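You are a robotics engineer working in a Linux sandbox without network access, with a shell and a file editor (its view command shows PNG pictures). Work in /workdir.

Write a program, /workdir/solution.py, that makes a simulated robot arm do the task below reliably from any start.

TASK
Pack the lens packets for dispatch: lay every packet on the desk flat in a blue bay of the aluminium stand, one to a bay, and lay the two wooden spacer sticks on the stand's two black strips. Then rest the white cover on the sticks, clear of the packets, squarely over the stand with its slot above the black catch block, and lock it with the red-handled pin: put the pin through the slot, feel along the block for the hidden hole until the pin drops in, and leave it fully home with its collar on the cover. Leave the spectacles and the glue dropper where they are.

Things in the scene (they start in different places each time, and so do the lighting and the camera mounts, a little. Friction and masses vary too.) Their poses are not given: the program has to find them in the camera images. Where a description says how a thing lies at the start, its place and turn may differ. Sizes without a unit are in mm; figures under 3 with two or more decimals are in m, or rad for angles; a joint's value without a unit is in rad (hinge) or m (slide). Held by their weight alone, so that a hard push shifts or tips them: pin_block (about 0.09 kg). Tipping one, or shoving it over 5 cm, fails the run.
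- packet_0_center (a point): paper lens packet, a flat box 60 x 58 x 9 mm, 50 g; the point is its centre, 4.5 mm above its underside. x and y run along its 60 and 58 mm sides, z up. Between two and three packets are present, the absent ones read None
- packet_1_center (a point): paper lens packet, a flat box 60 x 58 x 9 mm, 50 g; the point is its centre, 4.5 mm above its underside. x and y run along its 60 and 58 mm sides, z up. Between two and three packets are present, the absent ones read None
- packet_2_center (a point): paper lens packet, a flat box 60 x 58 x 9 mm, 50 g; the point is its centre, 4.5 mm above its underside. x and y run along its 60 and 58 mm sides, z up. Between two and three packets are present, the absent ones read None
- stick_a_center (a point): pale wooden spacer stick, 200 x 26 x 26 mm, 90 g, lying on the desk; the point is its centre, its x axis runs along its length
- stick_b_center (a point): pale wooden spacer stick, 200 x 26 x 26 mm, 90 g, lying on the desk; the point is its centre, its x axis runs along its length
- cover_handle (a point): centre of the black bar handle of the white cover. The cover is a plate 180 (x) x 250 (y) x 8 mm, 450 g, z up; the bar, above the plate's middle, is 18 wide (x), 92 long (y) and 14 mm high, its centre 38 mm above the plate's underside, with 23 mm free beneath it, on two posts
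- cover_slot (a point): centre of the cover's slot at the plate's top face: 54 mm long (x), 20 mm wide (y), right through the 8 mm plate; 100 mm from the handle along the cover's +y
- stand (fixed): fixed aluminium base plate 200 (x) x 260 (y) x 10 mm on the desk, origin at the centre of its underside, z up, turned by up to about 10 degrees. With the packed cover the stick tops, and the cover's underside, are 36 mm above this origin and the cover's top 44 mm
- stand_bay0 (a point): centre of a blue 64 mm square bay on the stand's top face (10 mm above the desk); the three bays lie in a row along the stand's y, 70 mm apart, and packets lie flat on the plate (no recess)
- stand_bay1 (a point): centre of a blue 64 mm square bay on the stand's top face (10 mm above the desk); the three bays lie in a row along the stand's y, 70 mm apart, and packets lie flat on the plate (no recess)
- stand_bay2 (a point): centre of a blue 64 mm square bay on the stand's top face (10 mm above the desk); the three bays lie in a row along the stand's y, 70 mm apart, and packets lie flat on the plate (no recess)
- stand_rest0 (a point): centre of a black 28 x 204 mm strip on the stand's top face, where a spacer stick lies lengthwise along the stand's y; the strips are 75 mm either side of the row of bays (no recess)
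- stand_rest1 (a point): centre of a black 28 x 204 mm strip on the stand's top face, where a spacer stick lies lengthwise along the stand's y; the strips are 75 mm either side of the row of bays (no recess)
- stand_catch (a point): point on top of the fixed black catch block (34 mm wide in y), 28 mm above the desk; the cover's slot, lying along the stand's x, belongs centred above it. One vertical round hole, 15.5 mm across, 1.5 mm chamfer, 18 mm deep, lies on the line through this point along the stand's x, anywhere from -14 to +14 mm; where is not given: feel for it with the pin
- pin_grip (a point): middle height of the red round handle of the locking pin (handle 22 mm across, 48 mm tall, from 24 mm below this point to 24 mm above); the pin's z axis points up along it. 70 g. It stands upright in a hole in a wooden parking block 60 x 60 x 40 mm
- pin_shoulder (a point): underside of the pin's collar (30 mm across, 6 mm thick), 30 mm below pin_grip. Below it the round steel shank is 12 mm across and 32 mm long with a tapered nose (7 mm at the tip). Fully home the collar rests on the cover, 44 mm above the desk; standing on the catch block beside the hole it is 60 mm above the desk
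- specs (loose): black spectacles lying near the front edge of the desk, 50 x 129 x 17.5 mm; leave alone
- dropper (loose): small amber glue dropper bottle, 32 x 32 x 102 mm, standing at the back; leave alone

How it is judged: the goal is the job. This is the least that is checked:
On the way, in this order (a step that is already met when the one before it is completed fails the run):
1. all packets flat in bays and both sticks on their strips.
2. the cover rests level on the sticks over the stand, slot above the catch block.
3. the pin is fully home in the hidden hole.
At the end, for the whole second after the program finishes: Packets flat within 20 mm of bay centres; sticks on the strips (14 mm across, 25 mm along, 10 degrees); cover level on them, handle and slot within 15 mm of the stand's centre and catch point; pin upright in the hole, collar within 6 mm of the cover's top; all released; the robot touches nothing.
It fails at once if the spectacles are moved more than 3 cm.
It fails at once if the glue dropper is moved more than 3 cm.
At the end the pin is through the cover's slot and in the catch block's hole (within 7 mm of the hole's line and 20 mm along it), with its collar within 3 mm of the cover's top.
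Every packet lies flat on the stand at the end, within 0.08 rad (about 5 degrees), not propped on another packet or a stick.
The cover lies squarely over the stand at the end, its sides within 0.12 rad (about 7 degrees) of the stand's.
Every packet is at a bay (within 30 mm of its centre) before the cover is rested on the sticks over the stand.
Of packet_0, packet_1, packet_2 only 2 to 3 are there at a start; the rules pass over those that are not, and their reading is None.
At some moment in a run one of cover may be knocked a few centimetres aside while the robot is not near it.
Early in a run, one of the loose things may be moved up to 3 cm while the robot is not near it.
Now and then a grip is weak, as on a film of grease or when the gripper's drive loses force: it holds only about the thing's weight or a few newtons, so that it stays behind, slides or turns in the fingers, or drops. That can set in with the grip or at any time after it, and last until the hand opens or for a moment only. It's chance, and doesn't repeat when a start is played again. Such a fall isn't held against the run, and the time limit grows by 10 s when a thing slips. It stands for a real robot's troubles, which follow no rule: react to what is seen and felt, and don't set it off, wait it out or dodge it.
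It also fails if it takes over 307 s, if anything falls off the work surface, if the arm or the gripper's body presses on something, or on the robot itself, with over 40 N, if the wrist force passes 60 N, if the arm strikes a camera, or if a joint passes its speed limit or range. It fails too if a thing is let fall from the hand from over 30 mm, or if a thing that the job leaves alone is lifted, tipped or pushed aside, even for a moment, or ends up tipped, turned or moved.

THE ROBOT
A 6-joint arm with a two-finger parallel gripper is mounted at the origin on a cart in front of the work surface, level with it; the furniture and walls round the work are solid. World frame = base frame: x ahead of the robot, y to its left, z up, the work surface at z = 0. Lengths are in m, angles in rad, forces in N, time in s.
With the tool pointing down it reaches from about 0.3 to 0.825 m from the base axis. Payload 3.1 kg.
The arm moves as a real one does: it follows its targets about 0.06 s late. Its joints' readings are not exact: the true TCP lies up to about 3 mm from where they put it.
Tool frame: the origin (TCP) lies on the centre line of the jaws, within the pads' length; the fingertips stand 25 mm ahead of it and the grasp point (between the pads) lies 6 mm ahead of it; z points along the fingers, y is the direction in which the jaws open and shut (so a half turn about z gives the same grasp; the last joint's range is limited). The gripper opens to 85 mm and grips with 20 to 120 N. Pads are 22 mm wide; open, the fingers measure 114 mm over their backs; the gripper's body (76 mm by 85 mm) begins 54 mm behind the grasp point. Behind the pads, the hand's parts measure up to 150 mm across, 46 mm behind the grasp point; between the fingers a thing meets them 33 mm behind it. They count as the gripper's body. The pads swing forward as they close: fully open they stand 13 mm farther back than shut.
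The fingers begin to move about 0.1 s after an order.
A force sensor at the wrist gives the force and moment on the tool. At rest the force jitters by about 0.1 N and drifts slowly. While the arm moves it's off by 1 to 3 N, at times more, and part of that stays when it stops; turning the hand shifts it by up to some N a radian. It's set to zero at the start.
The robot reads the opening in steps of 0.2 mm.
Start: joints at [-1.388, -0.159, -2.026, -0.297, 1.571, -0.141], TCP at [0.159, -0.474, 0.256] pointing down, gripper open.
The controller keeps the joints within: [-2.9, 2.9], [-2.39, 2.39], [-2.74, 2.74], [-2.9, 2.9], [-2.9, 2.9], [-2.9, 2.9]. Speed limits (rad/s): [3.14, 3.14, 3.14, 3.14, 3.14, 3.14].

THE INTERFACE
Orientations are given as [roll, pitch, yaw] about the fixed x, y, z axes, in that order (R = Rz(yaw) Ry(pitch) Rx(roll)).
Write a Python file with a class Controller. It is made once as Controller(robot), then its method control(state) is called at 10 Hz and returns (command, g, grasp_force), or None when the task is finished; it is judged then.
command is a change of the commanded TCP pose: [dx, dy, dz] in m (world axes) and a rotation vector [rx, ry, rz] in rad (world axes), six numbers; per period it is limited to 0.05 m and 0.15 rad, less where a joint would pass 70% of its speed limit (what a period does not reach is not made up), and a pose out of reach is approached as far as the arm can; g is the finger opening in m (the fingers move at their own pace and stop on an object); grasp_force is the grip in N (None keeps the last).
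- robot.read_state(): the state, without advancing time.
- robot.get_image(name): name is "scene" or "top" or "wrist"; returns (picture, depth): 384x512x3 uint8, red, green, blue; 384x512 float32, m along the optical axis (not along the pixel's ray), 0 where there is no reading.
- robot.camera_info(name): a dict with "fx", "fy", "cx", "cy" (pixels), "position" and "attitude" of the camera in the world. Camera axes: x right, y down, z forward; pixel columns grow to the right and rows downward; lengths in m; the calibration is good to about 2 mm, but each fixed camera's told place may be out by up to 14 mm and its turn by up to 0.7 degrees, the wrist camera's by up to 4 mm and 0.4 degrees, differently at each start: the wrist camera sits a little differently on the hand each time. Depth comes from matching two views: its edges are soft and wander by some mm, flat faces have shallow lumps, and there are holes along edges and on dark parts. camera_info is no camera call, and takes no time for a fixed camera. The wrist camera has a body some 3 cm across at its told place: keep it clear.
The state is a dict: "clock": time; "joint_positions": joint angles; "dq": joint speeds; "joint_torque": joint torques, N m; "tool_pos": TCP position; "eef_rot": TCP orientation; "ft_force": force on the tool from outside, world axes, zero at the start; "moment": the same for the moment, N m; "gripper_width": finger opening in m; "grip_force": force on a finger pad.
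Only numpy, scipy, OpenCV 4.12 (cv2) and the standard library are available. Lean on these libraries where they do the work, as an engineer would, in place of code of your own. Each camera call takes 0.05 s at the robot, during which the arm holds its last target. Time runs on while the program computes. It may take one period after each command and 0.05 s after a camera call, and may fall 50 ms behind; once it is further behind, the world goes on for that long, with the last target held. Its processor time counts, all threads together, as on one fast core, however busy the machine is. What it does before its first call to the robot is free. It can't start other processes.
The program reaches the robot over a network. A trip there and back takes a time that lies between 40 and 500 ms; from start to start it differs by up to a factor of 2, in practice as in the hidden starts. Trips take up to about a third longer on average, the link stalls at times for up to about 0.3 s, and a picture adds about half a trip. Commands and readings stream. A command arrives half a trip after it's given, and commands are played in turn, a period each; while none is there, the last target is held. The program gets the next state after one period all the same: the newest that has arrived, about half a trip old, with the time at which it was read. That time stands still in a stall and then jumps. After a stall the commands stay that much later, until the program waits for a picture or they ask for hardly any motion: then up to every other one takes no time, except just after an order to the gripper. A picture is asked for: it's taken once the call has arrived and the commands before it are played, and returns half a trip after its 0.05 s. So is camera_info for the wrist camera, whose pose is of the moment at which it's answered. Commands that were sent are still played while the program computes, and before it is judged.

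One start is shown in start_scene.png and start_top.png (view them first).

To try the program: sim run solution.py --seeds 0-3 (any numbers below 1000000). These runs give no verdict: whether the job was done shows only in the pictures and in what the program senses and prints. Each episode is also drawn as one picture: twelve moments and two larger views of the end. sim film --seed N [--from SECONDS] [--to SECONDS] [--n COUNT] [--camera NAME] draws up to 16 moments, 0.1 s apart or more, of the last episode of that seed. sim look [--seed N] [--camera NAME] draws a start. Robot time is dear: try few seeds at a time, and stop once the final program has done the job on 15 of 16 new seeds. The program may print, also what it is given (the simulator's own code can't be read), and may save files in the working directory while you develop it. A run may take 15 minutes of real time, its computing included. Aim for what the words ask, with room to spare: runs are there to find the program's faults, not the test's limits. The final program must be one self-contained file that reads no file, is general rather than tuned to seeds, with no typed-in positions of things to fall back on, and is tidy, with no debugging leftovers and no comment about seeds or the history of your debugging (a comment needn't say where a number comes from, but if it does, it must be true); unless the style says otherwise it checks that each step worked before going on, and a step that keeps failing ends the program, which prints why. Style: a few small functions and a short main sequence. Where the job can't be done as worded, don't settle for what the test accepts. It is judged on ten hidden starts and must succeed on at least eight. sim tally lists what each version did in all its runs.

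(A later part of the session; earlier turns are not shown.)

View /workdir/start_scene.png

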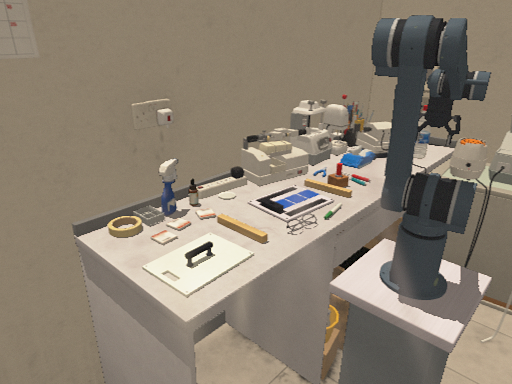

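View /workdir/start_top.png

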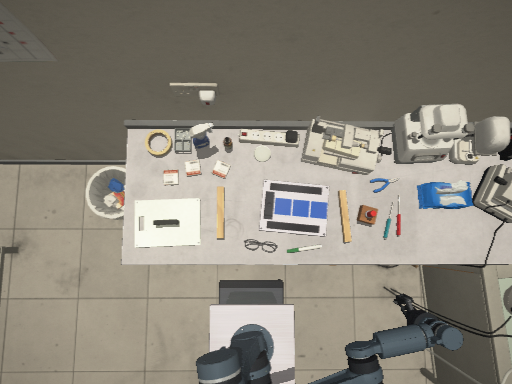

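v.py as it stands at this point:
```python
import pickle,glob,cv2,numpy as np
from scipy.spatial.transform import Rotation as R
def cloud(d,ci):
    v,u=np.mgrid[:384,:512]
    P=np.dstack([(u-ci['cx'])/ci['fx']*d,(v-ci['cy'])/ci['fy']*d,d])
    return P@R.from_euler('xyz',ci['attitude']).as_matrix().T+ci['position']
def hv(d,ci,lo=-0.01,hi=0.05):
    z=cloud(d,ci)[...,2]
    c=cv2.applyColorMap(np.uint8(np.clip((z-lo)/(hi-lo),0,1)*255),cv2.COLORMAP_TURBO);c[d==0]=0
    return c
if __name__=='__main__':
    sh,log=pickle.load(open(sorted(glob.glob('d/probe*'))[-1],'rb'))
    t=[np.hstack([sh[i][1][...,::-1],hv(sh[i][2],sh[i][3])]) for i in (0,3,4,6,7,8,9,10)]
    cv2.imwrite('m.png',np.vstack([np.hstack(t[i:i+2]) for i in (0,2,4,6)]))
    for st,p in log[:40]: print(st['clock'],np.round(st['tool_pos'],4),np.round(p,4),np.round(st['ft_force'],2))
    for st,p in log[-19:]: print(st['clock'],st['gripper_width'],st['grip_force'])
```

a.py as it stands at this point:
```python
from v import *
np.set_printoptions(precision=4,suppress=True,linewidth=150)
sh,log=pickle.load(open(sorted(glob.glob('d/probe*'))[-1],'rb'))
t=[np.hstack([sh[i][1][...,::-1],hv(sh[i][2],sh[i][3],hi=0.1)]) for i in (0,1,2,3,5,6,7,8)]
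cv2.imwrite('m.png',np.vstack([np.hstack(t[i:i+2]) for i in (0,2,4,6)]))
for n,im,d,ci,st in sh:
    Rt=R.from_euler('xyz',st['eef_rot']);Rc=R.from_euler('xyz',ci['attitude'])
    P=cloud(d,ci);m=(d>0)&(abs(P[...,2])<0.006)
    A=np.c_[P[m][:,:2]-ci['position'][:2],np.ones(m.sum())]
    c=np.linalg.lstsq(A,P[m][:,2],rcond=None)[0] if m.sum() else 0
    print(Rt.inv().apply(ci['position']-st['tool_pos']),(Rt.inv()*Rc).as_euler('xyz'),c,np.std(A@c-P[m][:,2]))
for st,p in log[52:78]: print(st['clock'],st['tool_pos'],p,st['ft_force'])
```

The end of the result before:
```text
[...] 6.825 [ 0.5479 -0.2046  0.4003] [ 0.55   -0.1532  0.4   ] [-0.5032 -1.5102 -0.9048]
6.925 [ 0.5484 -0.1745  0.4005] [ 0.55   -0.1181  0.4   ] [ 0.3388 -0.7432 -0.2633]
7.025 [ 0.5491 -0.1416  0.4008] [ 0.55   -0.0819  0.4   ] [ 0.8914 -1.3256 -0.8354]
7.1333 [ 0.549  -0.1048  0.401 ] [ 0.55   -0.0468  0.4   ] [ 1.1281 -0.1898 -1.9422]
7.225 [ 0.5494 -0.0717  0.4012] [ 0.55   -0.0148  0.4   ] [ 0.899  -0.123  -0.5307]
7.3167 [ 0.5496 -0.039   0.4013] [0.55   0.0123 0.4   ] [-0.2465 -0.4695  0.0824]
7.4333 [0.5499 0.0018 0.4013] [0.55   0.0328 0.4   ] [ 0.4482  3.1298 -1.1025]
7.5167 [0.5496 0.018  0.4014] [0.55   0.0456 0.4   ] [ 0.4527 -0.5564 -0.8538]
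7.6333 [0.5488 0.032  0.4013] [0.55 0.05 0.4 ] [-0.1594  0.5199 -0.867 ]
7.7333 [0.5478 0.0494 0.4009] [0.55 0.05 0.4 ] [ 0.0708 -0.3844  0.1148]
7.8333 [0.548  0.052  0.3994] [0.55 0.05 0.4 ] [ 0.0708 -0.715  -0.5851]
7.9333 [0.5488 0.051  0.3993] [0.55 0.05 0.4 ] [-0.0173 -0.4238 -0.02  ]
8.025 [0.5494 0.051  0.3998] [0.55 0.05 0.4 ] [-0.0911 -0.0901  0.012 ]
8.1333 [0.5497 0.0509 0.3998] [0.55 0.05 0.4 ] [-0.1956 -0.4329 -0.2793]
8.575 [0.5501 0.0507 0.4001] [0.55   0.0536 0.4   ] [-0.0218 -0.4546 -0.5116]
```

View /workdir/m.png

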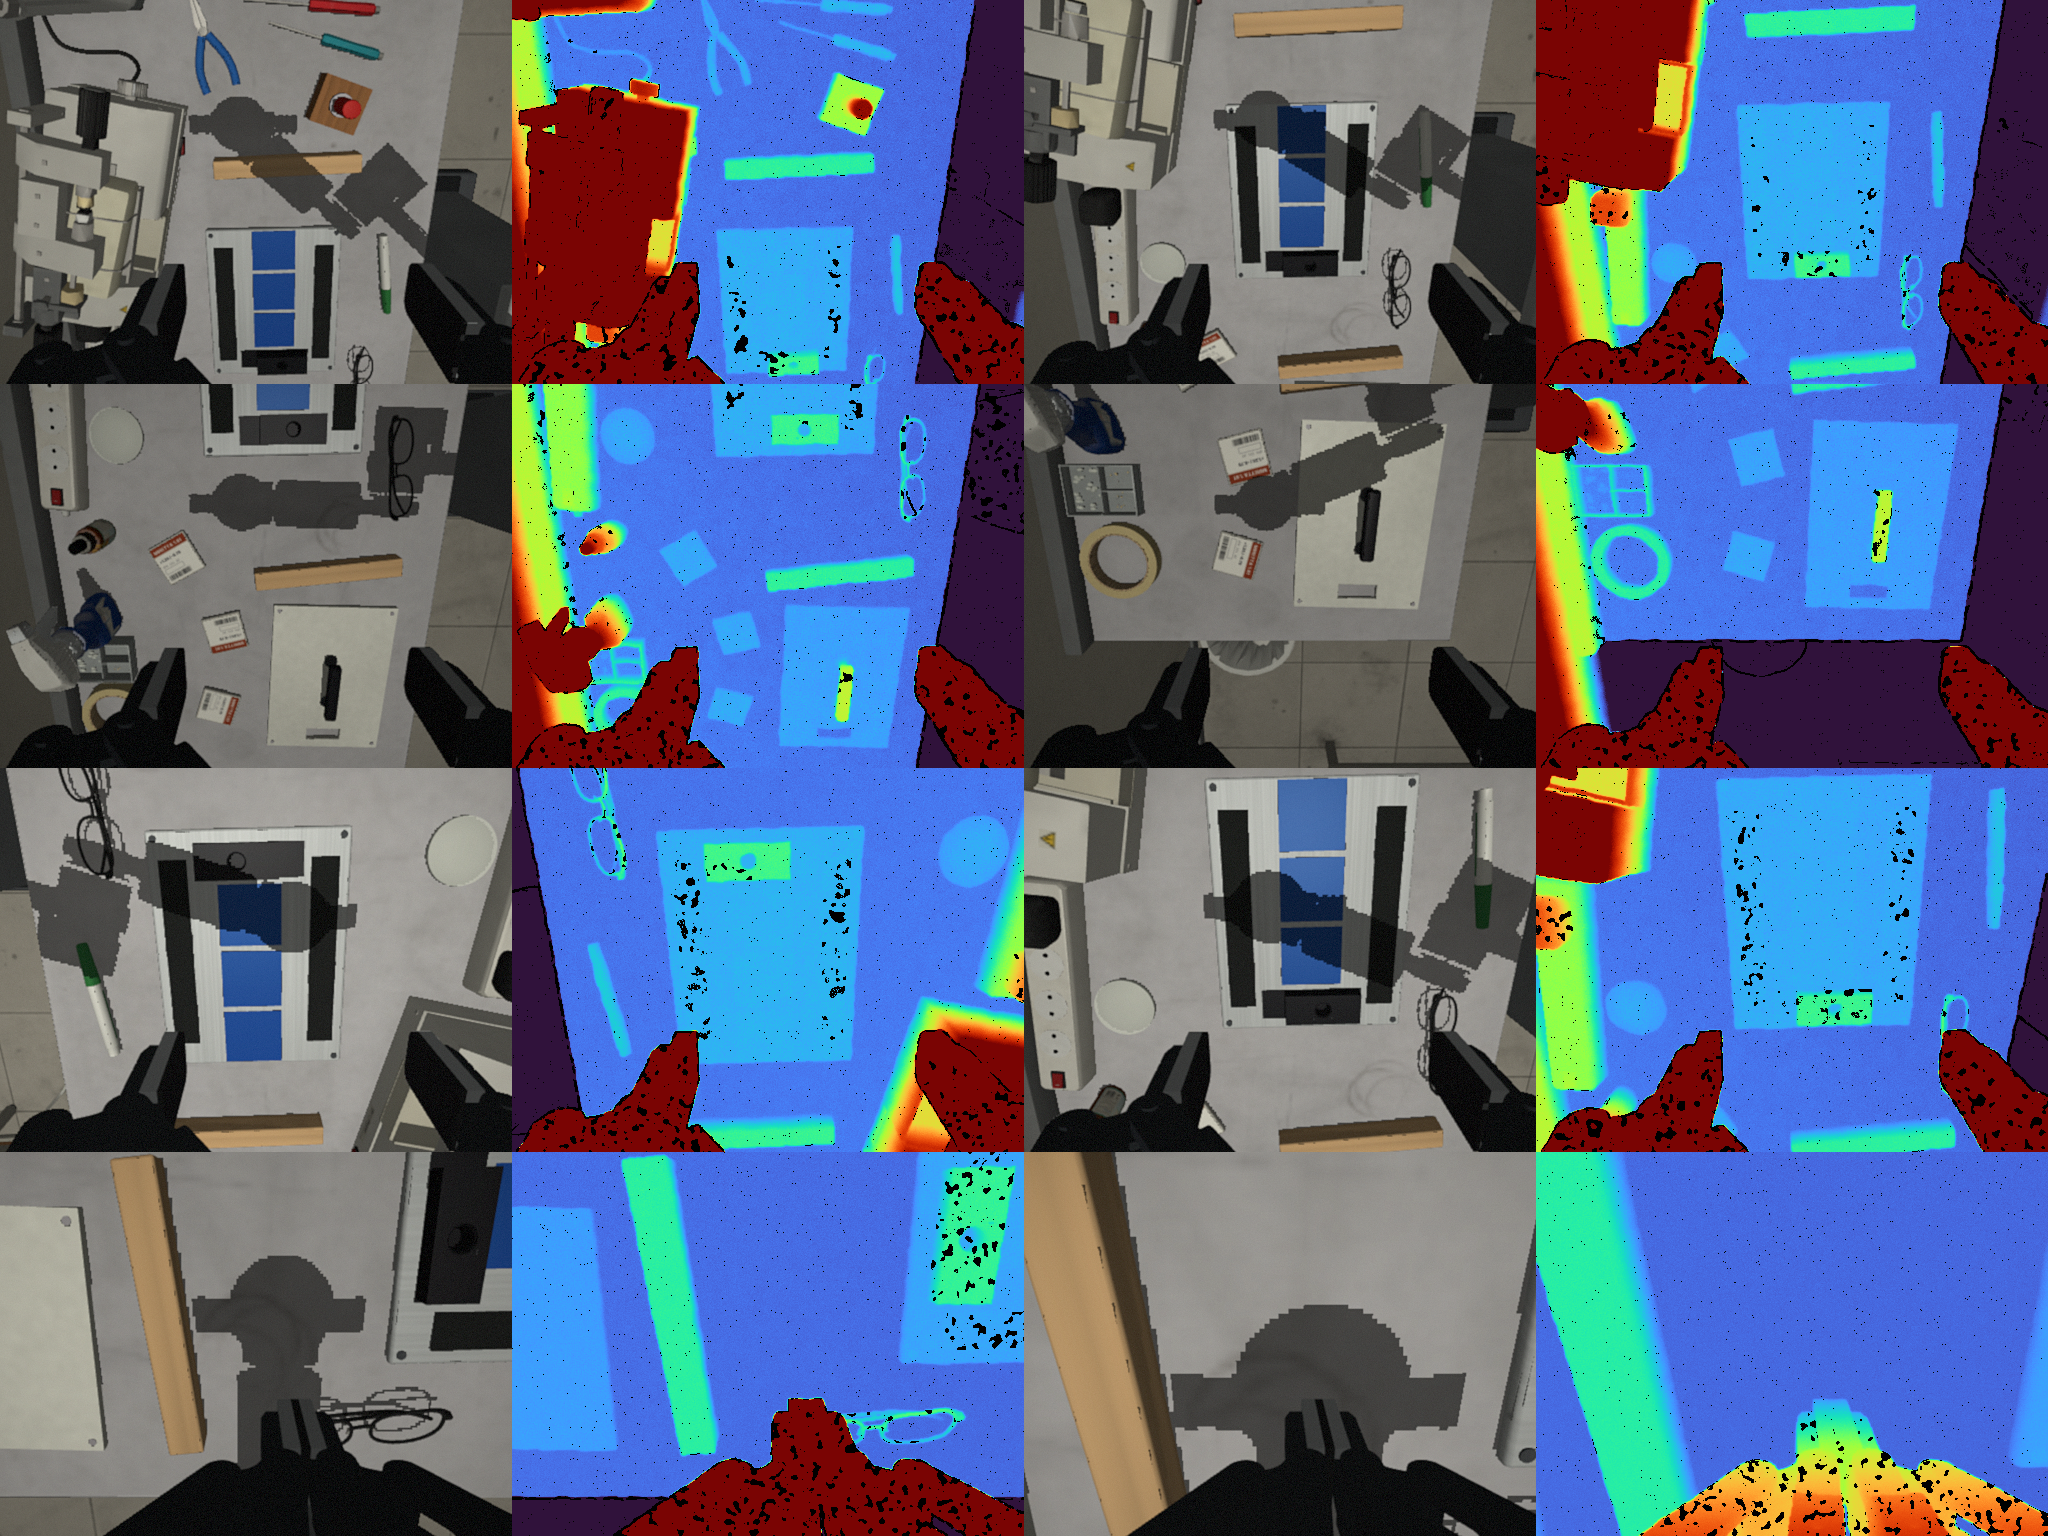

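```bash
cd /workdir; cat > solution.py <<'E'
"""Pack the lens packets, lay the spacer sticks, rest the cover on them and lock it with the pin.

Everything is found with the wrist camera, as flat top faces in a height map of the desk.
The steps are generators that yield one robot command per period.
"""
from dataclasses import dataclass
from itertools import product

import cv2
import numpy as np
from scipy.spatial.transform import Rotation as Rot

DOWN = Rot.from_euler("x", np.pi)  # the tool's attitude over a level thing
UP = np.array([0.0, 0.0, 1.0])
TIP = 0.025                        # shut fingertips ahead of the TCP
HOVER = 0.30                       # TCP height for close looks and empty travel
CELL = 0.0015                      # height map resolution
TRIES = 4                          # failures allowed for each step

# Top faces (x, y); the jaws close along x.
SIZES = {"packet": (0.059, 0.059), "stick": (0.026, 0.200), "cover": (0.180, 0.250),
         "stand": (0.200, 0.260), "pin": (0.022, 0.022)}
PLATE_TOP, BLOCK_TOP, COVER_TOP = 0.010, 0.028, 0.044
BAY_PITCH, STRIP_X, SLOT_Y = 0.070, 0.075, 0.100
PIN_LENGTH, SHANK = 0.086, 0.032


class Mishap(Exception):
    """An attempt went wrong, and may be made again."""


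class Failure(Exception):
    """A step keeps failing, which ends the program."""


@dataclass
class Thing:
    """A thing or a place for one, given by the centre and attitude of its top face."""
    kind: str
    pos: np.ndarray
    rot: Rot

    @property
    def yaw(self):
        return self.rot.as_euler("xyz")[2]

    def at(self, x=0.0, y=0.0, z=0.0):
        return self.pos + self.rot.apply([x, y, z])

    def local(self, points):
        return (points - self.pos) @ self.rot.as_matrix()


@dataclass
class Cloud:
    """Coloured points, levelled on the desk; floor is the desk's height in the arm's readings."""
    points: np.ndarray
    hsv: np.ndarray
    floor: float


# ---------------------------------------------------------------- seeing

def fit_plane(points):
    """Coefficients of z = a x + b y + c."""
    return np.linalg.lstsq(np.c_[points[:, :2], np.ones(len(points))], points[:, 2], rcond=None)[0]


def tilt_of(plane):
    """The rotation that takes the vertical to a plane's normal."""
    return Rot.align_vectors([[-plane[0], -plane[1], 1.0]], [UP])[0]


def make_cloud(rgb, depth, info, shift, ceiling):
    """Points below the ceiling (which cuts off the hand), levelled on the desk they show."""
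    depth = cv2.medianBlur(depth, 3)
    v, u = np.indices(depth.shape)
    rays = np.dstack([(u - info["cx"]) / info["fx"], (v - info["cy"]) / info["fy"], np.ones(u.shape)])
    points = (rays * depth[..., None]) @ Rot.from_euler("xyz", info["attitude"]).as_matrix().T
    camera = info["position"] + shift
    hand = np.uint8((depth > 0) & (points[..., 2] + camera[2] > ceiling))
    keep = (depth > 0) & (cv2.dilate(hand, np.ones((13, 13))) == 0) & (points[..., 2] + camera[2] > -0.02)
    points = points[keep]
    low = points[::20][points[::20, 2] + camera[2] < 0.02]
    plane = np.array([0, 0, np.percentile(low[:, 2], 15)])
    for _ in range(4):
        plane = fit_plane(low[abs(low[:, 2] - low[:, :2] @ plane[:2] - plane[2]) < 0.0025])
    points = points @ tilt_of(plane).as_matrix() + [camera[0], camera[1], -plane[2]]
    return Cloud(points, cv2.cvtColor(rgb, cv2.COLOR_RGB2HSV)[keep], camera[2] + plane[2])


def colours(hsv):
    """Which points are red, wood-coloured and blue."""
    hue, sat = hsv[:, 0], hsv[:, 1]
    return {"red": ((hue < 9) | (hue > 170)) & (sat > 110),
            "wood": (hue >= 9) & (hue < 35) & (sat > 60),
            "blue": (hue > 98) & (hue < 125) & (sat > 120)}


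def faces(cloud):
    """Smooth raised patches of the height map, each as its cells and its cloud points' indices."""
    index = np.flatnonzero((cloud.points[:, 2] > -0.005) & (cloud.points[:, 2] < 0.13))
    points = cloud.points[index]
    origin = points[:, :2].min(axis=0)
    cell = np.rint((points[:, :2] - origin) / CELL).astype(int)
    shape = tuple(cell.max(axis=0) + 1)
    flat = np.ravel_multi_index(cell.T, shape)
    count, total = (cv2.GaussianBlur(np.bincount(flat, w, np.prod(shape)).reshape(shape), (7, 7), 1.0)
                    for w in (np.ones(len(flat)), points[:, 2]))
    height = total / np.maximum(count, 1e-6)
    smooth = (np.hypot(*np.gradient(height, CELL)) < 0.6) & (height > 0.005) & (count > 0.05)
    smooth = cv2.morphologyEx(np.uint8(smooth), cv2.MORPH_OPEN, np.ones((4, 4))[:3, :3])
    n, labels, stats, _ = cv2.connectedComponentsWithStats(smooth, connectivity=4)
    owner = labels.ravel()[flat]
    for k in range(1, n):
        if stats[k, cv2.CC_STAT_AREA] * CELL ** 2 > 0.008 ** 2:
            yield index[owner == k]


def outline(cloud, face):
    """Centre, attitude (y along the longer side) and size of the rectangle round a face."""
    points = cloud.points[face]
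    plane = fit_plane(points)
    tilt = tilt_of(plane)
    middle = points.mean(axis=0)
    centre, size, angle = cv2.minAreaRect(np.float32(((points - middle) @ tilt.as_matrix())[:, :2]))
    yaw = np.radians(angle + (90 if size[0] > size[1] else 0))
    return middle + tilt.apply([*centre, 0]), tilt * Rot.from_euler("z", yaw), np.sort(size)
E
cat > a.py <<'E'
from v import *
import solution as S,time
np.set_printoptions(precision=4,suppress=True,linewidth=150)
for f in sorted(glob.glob('d/probe*')):
  sh,log=pickle.load(open(f,'rb'))
  for i,(n,im,d,ci,st) in enumerate(sh):
    if n!='wrist' or st['tool_pos'][2]<0.2 or st['tool_pos'][0]<0.3:continue
    t=time.time();c=S.make_cloud(im,d,ci,np.zeros(3),st['tool_pos'][2]-0.04);t1=time.time();F=list(S.faces(c))
    print(i,st['tool_pos'],round(c.floor,4),round(t1-t,3),round(time.time()-t1,3))
    for a in F:
        p,r,s=S.outline(c,a); col={k:round(v.mean(),2) for k,v in S.colours(c.hsv[a]).items()}
        if s[0]>0.01 and p[0]<0.72: print('    ',p,r.as_euler('xyz'),s,*col.values(),np.median(c.hsv[a],axis=0))
        if col['blue']>0.1 and s[0]>0.15:
            b=c.points[S.colours(c.hsv)['blue']&(abs(c.points[:,2]-0.01)<0.003)];T=S.Thing('',p,r);L=T.local(b);L=L[(abs(L[:,0])<0.05)&(abs(L[:,1])<0.14)];print('       blue',cv2.minAreaRect(np.float32(L[:,:2]*1000)))
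            L=T.local(c.points);L=L[(abs(L[:,2]-0.018)<0.002)&(abs(L[:,0])<0.07)&(abs(L[:,1])<0.14)];print('       block',np.percentile(L,[1,99],axis=0).T.ravel())
E
OMP_NUM_THREADS=1 python3 a.py
```

```text
3 [ 0.4501 -0.3538  0.2853] 0.0002 0.167 0.021
     [ 0.4882 -0.3492  0.0259] [-0.0005 -0.0024  1.2029] [0.0206 0.1961] 0.0 1.0 0.0 [ 16. 113. 133.]
     [ 0.5563 -0.1787  0.0101] [ 0.0002 -0.0003  3.0158] [0.1976 0.2371] 0.0 0.01 0.32 [105.  28. 132.]
       blue ((0.5861072540283203, 16.66515350341797), (63.29143524169922, 203.1229705810547), 0.04196895658969879)
Traceback (most recent call last):
  File "/workdir/a.py", line 15, in <module>
    L=T.local(c.points);L=L[(abs(L[:,2]-0.018)<0.002)&(abs(L[:,0])<0.07)&(abs(L[:,1])<0.14)];print('       block',np.percentile(L,[1,99],axis=0).T.ravel())
                                                                                                                  ~~~~~~~~~~~~~^^^^^^^^^^^^^^^^^
IndexError: index -1 is out of bounds for axis 0 with size 0
```

```bash
cd /workdir; sed -i "s/print('       block',np.percentile(L,\[1,99\],axis=0).T.ravel())/len(L) and print('       block',np.percentile(L,[1,99],axis=0).T.ravel())/" a.py; cat >> a.py <<'E'
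sh=[s for s in sh[:4]]
P=np.vstack([S.make_cloud(im,d,ci,np.zeros(3),0.36).points for n,im,d,ci,st in sh])
H=np.zeros((300,560));i=((0.86-P[:,0])/0.002).astype(int);j=((0.56-P[:,1])/0.002).astype(int);m=(i>=0)&(i<300)&(j>=0)&(j<560)
np.maximum.at(H,(i[m],j[m]),P[m,2]);cv2.imwrite('m.png',cv2.resize(cv2.applyColorMap(np.uint8(np.clip(H/0.25,0,1)*255),cv2.COLORMAP_TURBO),None,fx=3,fy=3,interpolation=0))
for x in np.arange(0.64,0.8,0.02): print(round(x,2),[int(1000*P[(abs(P[:,0]-x)<0.01)&(abs(P[:,1]-y)<0.025),2].max(initial=0)) for y in np.arange(0.4,-0.55,-0.05)])
E
OMP_NUM_THREADS=1 python3 a.py
```

View /workdir/m.png

```text
3 [ 0.4501 -0.3538  0.2853] 0.0002 0.088 0.041
     [ 0.4882 -0.3492  0.0259] [-0.0005 -0.0024  1.2029] [0.0206 0.1961] 0.0 1.0 0.0 [ 16. 113. 133.]
     [ 0.5563 -0.1787  0.0101] [ 0.0002 -0.0003  3.0158] [0.1976 0.2371] 0.0 0.01 0.32 [105.  28. 132.]
       blue ((0.5861072540283203, 16.66515350341797), (63.29143524169922, 203.1229705810547), 0.04196895658969879)
     [ 0.5229 -0.4723  0.0398] [-0.0053  0.0005  3.0895] [0.0554 0.0564] 0.0 1.0 0.0 [ 13. 148. 125.]
     [ 0.5233 -0.4723  0.0936] [ 0.0253 -0.0134  0.0165] [0.0119 0.0148] 1.0 0.0 0.0 [  1. 193. 130.]
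4 [ 0.5001 -0.1537  0.2553] 0.0002 0.117 0.039
     [ 0.4788 -0.3458  0.0258] [ 0.001 -0.019  1.198] [0.0203 0.1665] 0.0 1.0 0.0 [ 18. 107. 145.]
     [ 0.5552 -0.1683  0.0102] [-0.0002 -0.0002  3.0198] [0.192  0.2567] 0.0 0.0 0.3 [105.  15. 141.]
       blue ((-2.5772018432617188, 10.061347961425781), (234.78883361816406, 63.32790756225586), 89.77910614013672)
       block [-0.0438  0.0332 -0.1157 -0.0832  0.0162  0.0187]
     [ 0.5721 -0.0686  0.0279] [0.0018 0.003  1.4468] [0.0298 0.076 ] 0.0 0.0 0.0 [105.  20.  30.]
7 [0.5001 0.0966 0.2555] 0.0006 0.043 0.042
     [0.4098 0.3031 0.0079] [-0.0002 -0.0001  0.0302] [0.1789 0.1866] 0.0 0.0 0.0 [ 98.  10. 125.]
     [0.448  0.1433 0.0259] [0.0006 0.0036 1.7056] [0.0211 0.1951] 0.0 1.0 0.0 [ 19. 106. 121.]
     [ 0.5526 -0.0996  0.0102] [-0.0001  0.0007  1.4506] [0.1198 0.1673] 0.0 0.0 0.21 [105.  14. 105.]
     [ 0.5744 -0.0714  0.0279] [-0.0015 -0.0042  1.4324] [0.0303 0.0764] 0.0 0.0 0.02 [108.  44.  21.]
     [0.621  0.1094 0.0087] [0.0042 0.0124 0.0077] [0.0275 0.0594] 0.18 0.04 0.0 [ 40.  13. 117.]
8 [0.5801 0.2464 0.2553] 0.0 0.056 0.041
     [0.4082 0.3335 0.0079] [-0.     -0.0003  0.0379] [0.1792 0.2476] 0.0 0.0 0.0 [ 90.   8. 124.]
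     [0.4478 0.1418 0.0259] [-0.0002 -0.0056  1.6997] [0.021  0.1942] 0.0 1.0 0.0 [ 16. 115. 113.]
     [0.6239 0.3558 0.0087] [ 0.0029 -0.0025  2.7884] [0.0543 0.0563] 0.15 0.03 0.0 [ 90.  12. 125.]
     [0.6385 0.1126 0.0086] [ 0.0011 -0.0027  0.3124] [0.0533 0.0558] 0.14 0.03 0.0 [ 90.  10. 122.]
     [0.6788 0.1941 0.0086] [ 0.0014 -0.0009  1.0191] [0.0553 0.0558] 0.15 0.03 0.0 [ 84.  10. 121.]
9 [0.4501 0.3263 0.2553] 0.0001 0.034 0.029
     [0.4092 0.3325 0.008 ] [ 0.0002 -0.0002  0.0405] [0.1792 0.249 ] 0.0 0.0 0.0 [ 90.  12. 129.]
     [0.4499 0.1413 0.0258] [-0.0011 -0.024   1.7043] [0.0218 0.1937] 0.0 1.0 0.0 [ 17. 112. 118.]
10 [0.4501 0.3262 0.2553] 0.0001 0.035 0.028
     [0.4089 0.3331 0.008 ] [0.0001 0.0003 0.033 ] [0.1779 0.2479] 0.0 0.0 0.0 [ 90.  11. 134.]
     [0.4501 0.141  0.0258] [-0.0004 -0.0163  1.6994] [0.0227 0.1936] 0.0 1.0 0.0 [ 17. 112. 122.]
0 [ 0.5501 -0.4238  0.4053] 0.0049 0.049 0.028
     [ 0.5153 -0.3745  0.0259] [ 0.0006 -0.0052  1.6046] [0.0214 0.1941] 0.0 1.0 0.0 [ 17. 112. 167.]
     [ 0.453  -0.4574  0.04  ] [ 0.0054 -0.0008  2.8015] [0.0535 0.0546] 0.0 1.0 0.0 [ 14. 150. 119.]
     [ 0.53   -0.1483  0.0102] [-0.0001  0.      0.0231] [0.1955 0.2545] 0.0 0.0 0.28 [ 45.  14. 127.]
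       blue ((-0.6451377868652344, -22.23284912109375), (210.4134521484375, 63.06889343261719), 89.70812225341797)
       block [-0.049   0.0259  0.0816  0.1148  0.0161  0.0192]
     [ 0.4527 -0.4578  0.0933] [-0.0134  0.0669  1.6459] [0.0101 0.0102] 1.0 0.0 0.0 [  1. 194. 160.]
     [ 0.496  -0.0477  0.0277] [0.0339 0.0139 1.6913] [0.0274 0.033 ] 0.0 0.01 0.0 [105.   35.5  21. ]
     [ 0.531  -0.0463  0.0273] [-0.0523  0.0305  1.5776] [0.0291 0.039 ] 0.0 0.0 0.0 [100.  33.  22.]
     [ 0.628  -0.5564  0.0084] [ 0.03   -0.0039  0.307 ] [0.0102 0.0408] 0.0 0.0 0.06 [ 23.  22. 168.]
     [ 0.6997 -0.3993  0.1056] [0.0003 0.1697 2.9319] [0.0677 0.1198] 0.0 0.0 0.0 [ 25.  22. 162.]
1 [ 0.5504 -0.2492  0.3999] 0.0049 0.046 0.023
     [0.4609 0.1371 0.0255] [0.0001 0.0541 1.6734] [0.0203 0.1971] 0.0 1.0 0.0 [ 17. 112. 165.]
     [ 0.5156 -0.3757  0.026 ] [-0.0008 -0.0052  1.6214] [0.0205 0.1929] 0.0 1.0 0.0 [ 17. 111. 174.]
     [ 0.5298 -0.1482  0.0102] [ 0.0005 -0.0003  0.0213] [0.1956 0.2573] 0.0 0.01 0.28 [45. 17. 80.]
       blue ((-0.6362228393554688, -26.464149475097656), (203.0635223388672, 62.750457763671875), 89.93084716796875)
       block [-0.0494  0.0257  0.0824  0.114   0.0161  0.019 ]
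     [ 0.4955 -0.0485  0.0277] [-0.0205  0.0316  1.5487] [0.0277 0.0366] 0.0 0.0 0.0 [105.  24.  29.]
     [ 0.534  -0.0479  0.0277] [-0.0362 -0.0323  1.5603] [0.0281 0.0361] 0.0 0.0 0.0 [105.  19.  29.]
     [0.6598 0.114  0.0084] [-0.0028 -0.0048  0.4937] [0.0321 0.0542] 0.07 0.05 0.0 [ 25.  23. 185.]
     [ 0.6784 -0.3614  0.1001] [0.052  0.2699 3.14  ] [0.0178 0.052 ] 0.0 0.0 0.0 [ 25.  22. 161.]
2 [0.5501 0.0507 0.4   ] 0.005 0.022 0.023
     [0.4467 0.318  0.0078] [0.0002 0.0005 3.1109] [0.1781 0.2481] 0.0 0.0 0.0 [ 28.  23. 157.]
     [0.4612 0.1375 0.0259] [ 0.0009 -0.0007  1.6971] [0.0218 0.1934] 0.0 1.0 0.0 [ 17. 113. 152.]
     [ 0.5271 -0.0603  0.0102] [0.0002 0.0054 1.5724] [0.0799 0.197 ] 0.0 0.01 0.17 [ 42.  11. 135.]
     [ 0.4948 -0.0497  0.0281] [-0.0062  0.0095  1.632 ] [0.0276 0.0321] 0.0 0.0 0.0 [40. 11. 48.]
     [ 0.5345 -0.0496  0.0277] [-0.0001  0.0026  1.571 ] [0.0279 0.0366] 0.0 0.0 0.0 [30. 10. 51.]
     [0.6059 0.2335 0.0084] [0.0062 0.0018 0.229 ] [0.0532 0.056 ] 0.13 0.07 0.0 [ 24.  24. 155.]
     [0.6196 0.3647 0.0084] [0.0075 0.0122 1.2737] [0.0545 0.0555] 0.13 0.07 0.0 [ 24.  24. 151.]
     [0.6692 0.1182 0.0084] [-0.0013 -0.0051  0.5348] [0.0542 0.0552] 0.13 0.06 0.0 [ 24.  24. 158.]
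3 [0.5497 0.3008 0.4   ] 0.0047 0.019 0.018
     [0.4457 0.3168 0.008 ] [-0.0002 -0.0003  3.1132] [0.1767 0.2484] 0.0 0.0 0.0 [ 28.  23. 156.]
     [0.6048 0.2336 0.0085] [0.0008 0.0013 0.2218] [0.0528 0.0557] 0.14 0.06 0.0 [ 24.  24. 155.]
     [0.6189 0.3647 0.0085] [-0.0046  0.0039  1.2746] [0.0531 0.0551] 0.13 0.07 0.0 [ 24.  23. 154.]
4 [0.5    0.3001 0.4   ] 0.005 0.02 0.017
     [0.0705 0.0229 0.0089] [-0.0132  0.0473  0.0289] [0.0126 0.0423] 0.0 0.0 0.04 [101.  66.  27.]
     [0.4456 0.317  0.008 ] [-0.0002 -0.0007  3.1127] [0.178  0.2481] 0.0 0.0 0.0 [ 28.  23. 174.]
     [0.4609 0.1369 0.0259] [-0.0006 -0.0056  1.6772] [0.0204 0.1912] 0.0 1.0 0.0 [ 17. 112. 159.]
     [ 0.4786 -0.0236  0.01  ] [ 0.0008 -0.0135  1.7734] [0.0187 0.104 ] 0.0 0.0 0.0 [ 38.  10. 133.]
     [0.6045 0.2347 0.0087] [ 0.0017 -0.0037  0.2487] [0.0529 0.0544] 0.14 0.05 0.0 [ 24.  23. 168.]
     [0.6191 0.3653 0.0086] [-0.0062  0.0061  1.3002] [0.0546 0.0569] 0.14 0.05 0.0 [ 24.  23. 166.]
     [0.643  0.1189 0.0086] [-0.0115  0.0278  0.014 ] [0.0146 0.0371] 0.0 0.0 0.0 [ 26.  23. 167.]
5 [ 0.5493 -0.1011  0.2794] 0.0056 0.036 0.042
     [ 0.5293 -0.1489  0.0102] [-0.     -0.0002  0.0232] [0.1961 0.258 ] 0.0 0.01 0.27 [ 45.  13. 142.]
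       blue ((0.05327606201171875, -23.793495178222656), (63.177818298339844, 203.6100616455078), 0.23182640969753265)
       block [-0.0496  0.0264  0.0853  0.1168  0.0162  0.0186]
     [ 0.545  -0.3755  0.0256] [ 0.0001 -0.0281  1.6133] [0.0205 0.1344] 0.0 1.0 0.0 [ 17. 111. 184.]
     [ 0.4956 -0.0495  0.0279] [0.0036 0.0008 1.6108] [0.0285 0.0363] 0.01 0.03 0.01 [60. 28. 20.]
     [ 0.5368 -0.0484  0.0278] [-0.0082 -0.0138  1.5859] [0.0273 0.0313] 0.0 0.0 0.0 [30.  8. 65.]
6 [ 0.5502 -0.15    0.2802] 0.0046 0.04 0.046
     [0.4606 0.1373 0.0259] [0.0011 0.0085 1.6719] [0.0205 0.193 ] 0.0 0.99 0.0 [ 17. 111. 172.]
     [ 0.5296 -0.1483  0.0102] [0.0002 0.0002 0.0242] [0.1969 0.2573] 0.0 0.01 0.28 [ 45.  16. 151.]
       blue ((-0.11434173583984375, -25.986282348632812), (202.66383361816406, 63.61642074584961), 89.86244201660156)
       block [-0.0487  0.0277  0.0824  0.1153  0.0162  0.0187]
     [ 0.4942 -0.0484  0.028 ] [-0.005   0.0055  1.6182] [0.0285 0.032 ] 0.0 0.0 0.0 [102.  18.  34.]
     [ 0.5345 -0.0465  0.0278] [ 0.001  -0.0025  1.5902] [0.0302 0.0368] 0.0 0.0 0.0 [105.  15.  34.]
     [ 0.7197 -0.2243  0.1212] [0.0039 0.366  2.936 ] [0.0314 0.0485] 0.0 0.01 0.0 [ 25.  22. 168.]
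0.64 [9, 9, 1, 9, 9, 9, 9, 0, 1, 3, 4, 5, 7, 9, 5, 1, 1, 46, 11]
0.66 [8, 8, 1, 1, 1, 9, 9, 1, 1, 1, 1, 1, 1, 0, 1, 98, 101, 103, 1]
0.68 [1, 0, 1, 1, 1, 9, 9, 1, 1, 1, 1, 1, 0, 77, 77, 143, 146, 189, 191]
0.7 [0, 1, 1, 1, 1, 8, 9, 1, 7, 7, 1, 0, 117, 129, 153, 194, 200, 200, 196]
0.72 [24, 24, 1, 1, 1, 1, 1, 1, 8, 10, 1, 14, 126, 156, 202, 202, 198, 198, 189]
0.74 [25, 24, 23, 24, 1, 1, 51, 48, 8, 10, 6, 45, 131, 195, 200, 202, 202, 199, 119]
0.76 [25, 24, 24, 148, 180, 181, 101, 95, 7, 9, 33, 91, 193, 198, 209, 203, 203, 193, 107]
0.78 [25, 24, 24, 154, 182, 183, 98, 93, 37, 37, 49, 90, 197, 198, 208, 202, 201, 183, 108]
0.8 [26, 25, 45, 155, 181, 182, 55, 41, 39, 37, 50, 84, 192, 186, 178, 182, 163, 157, 61]
```

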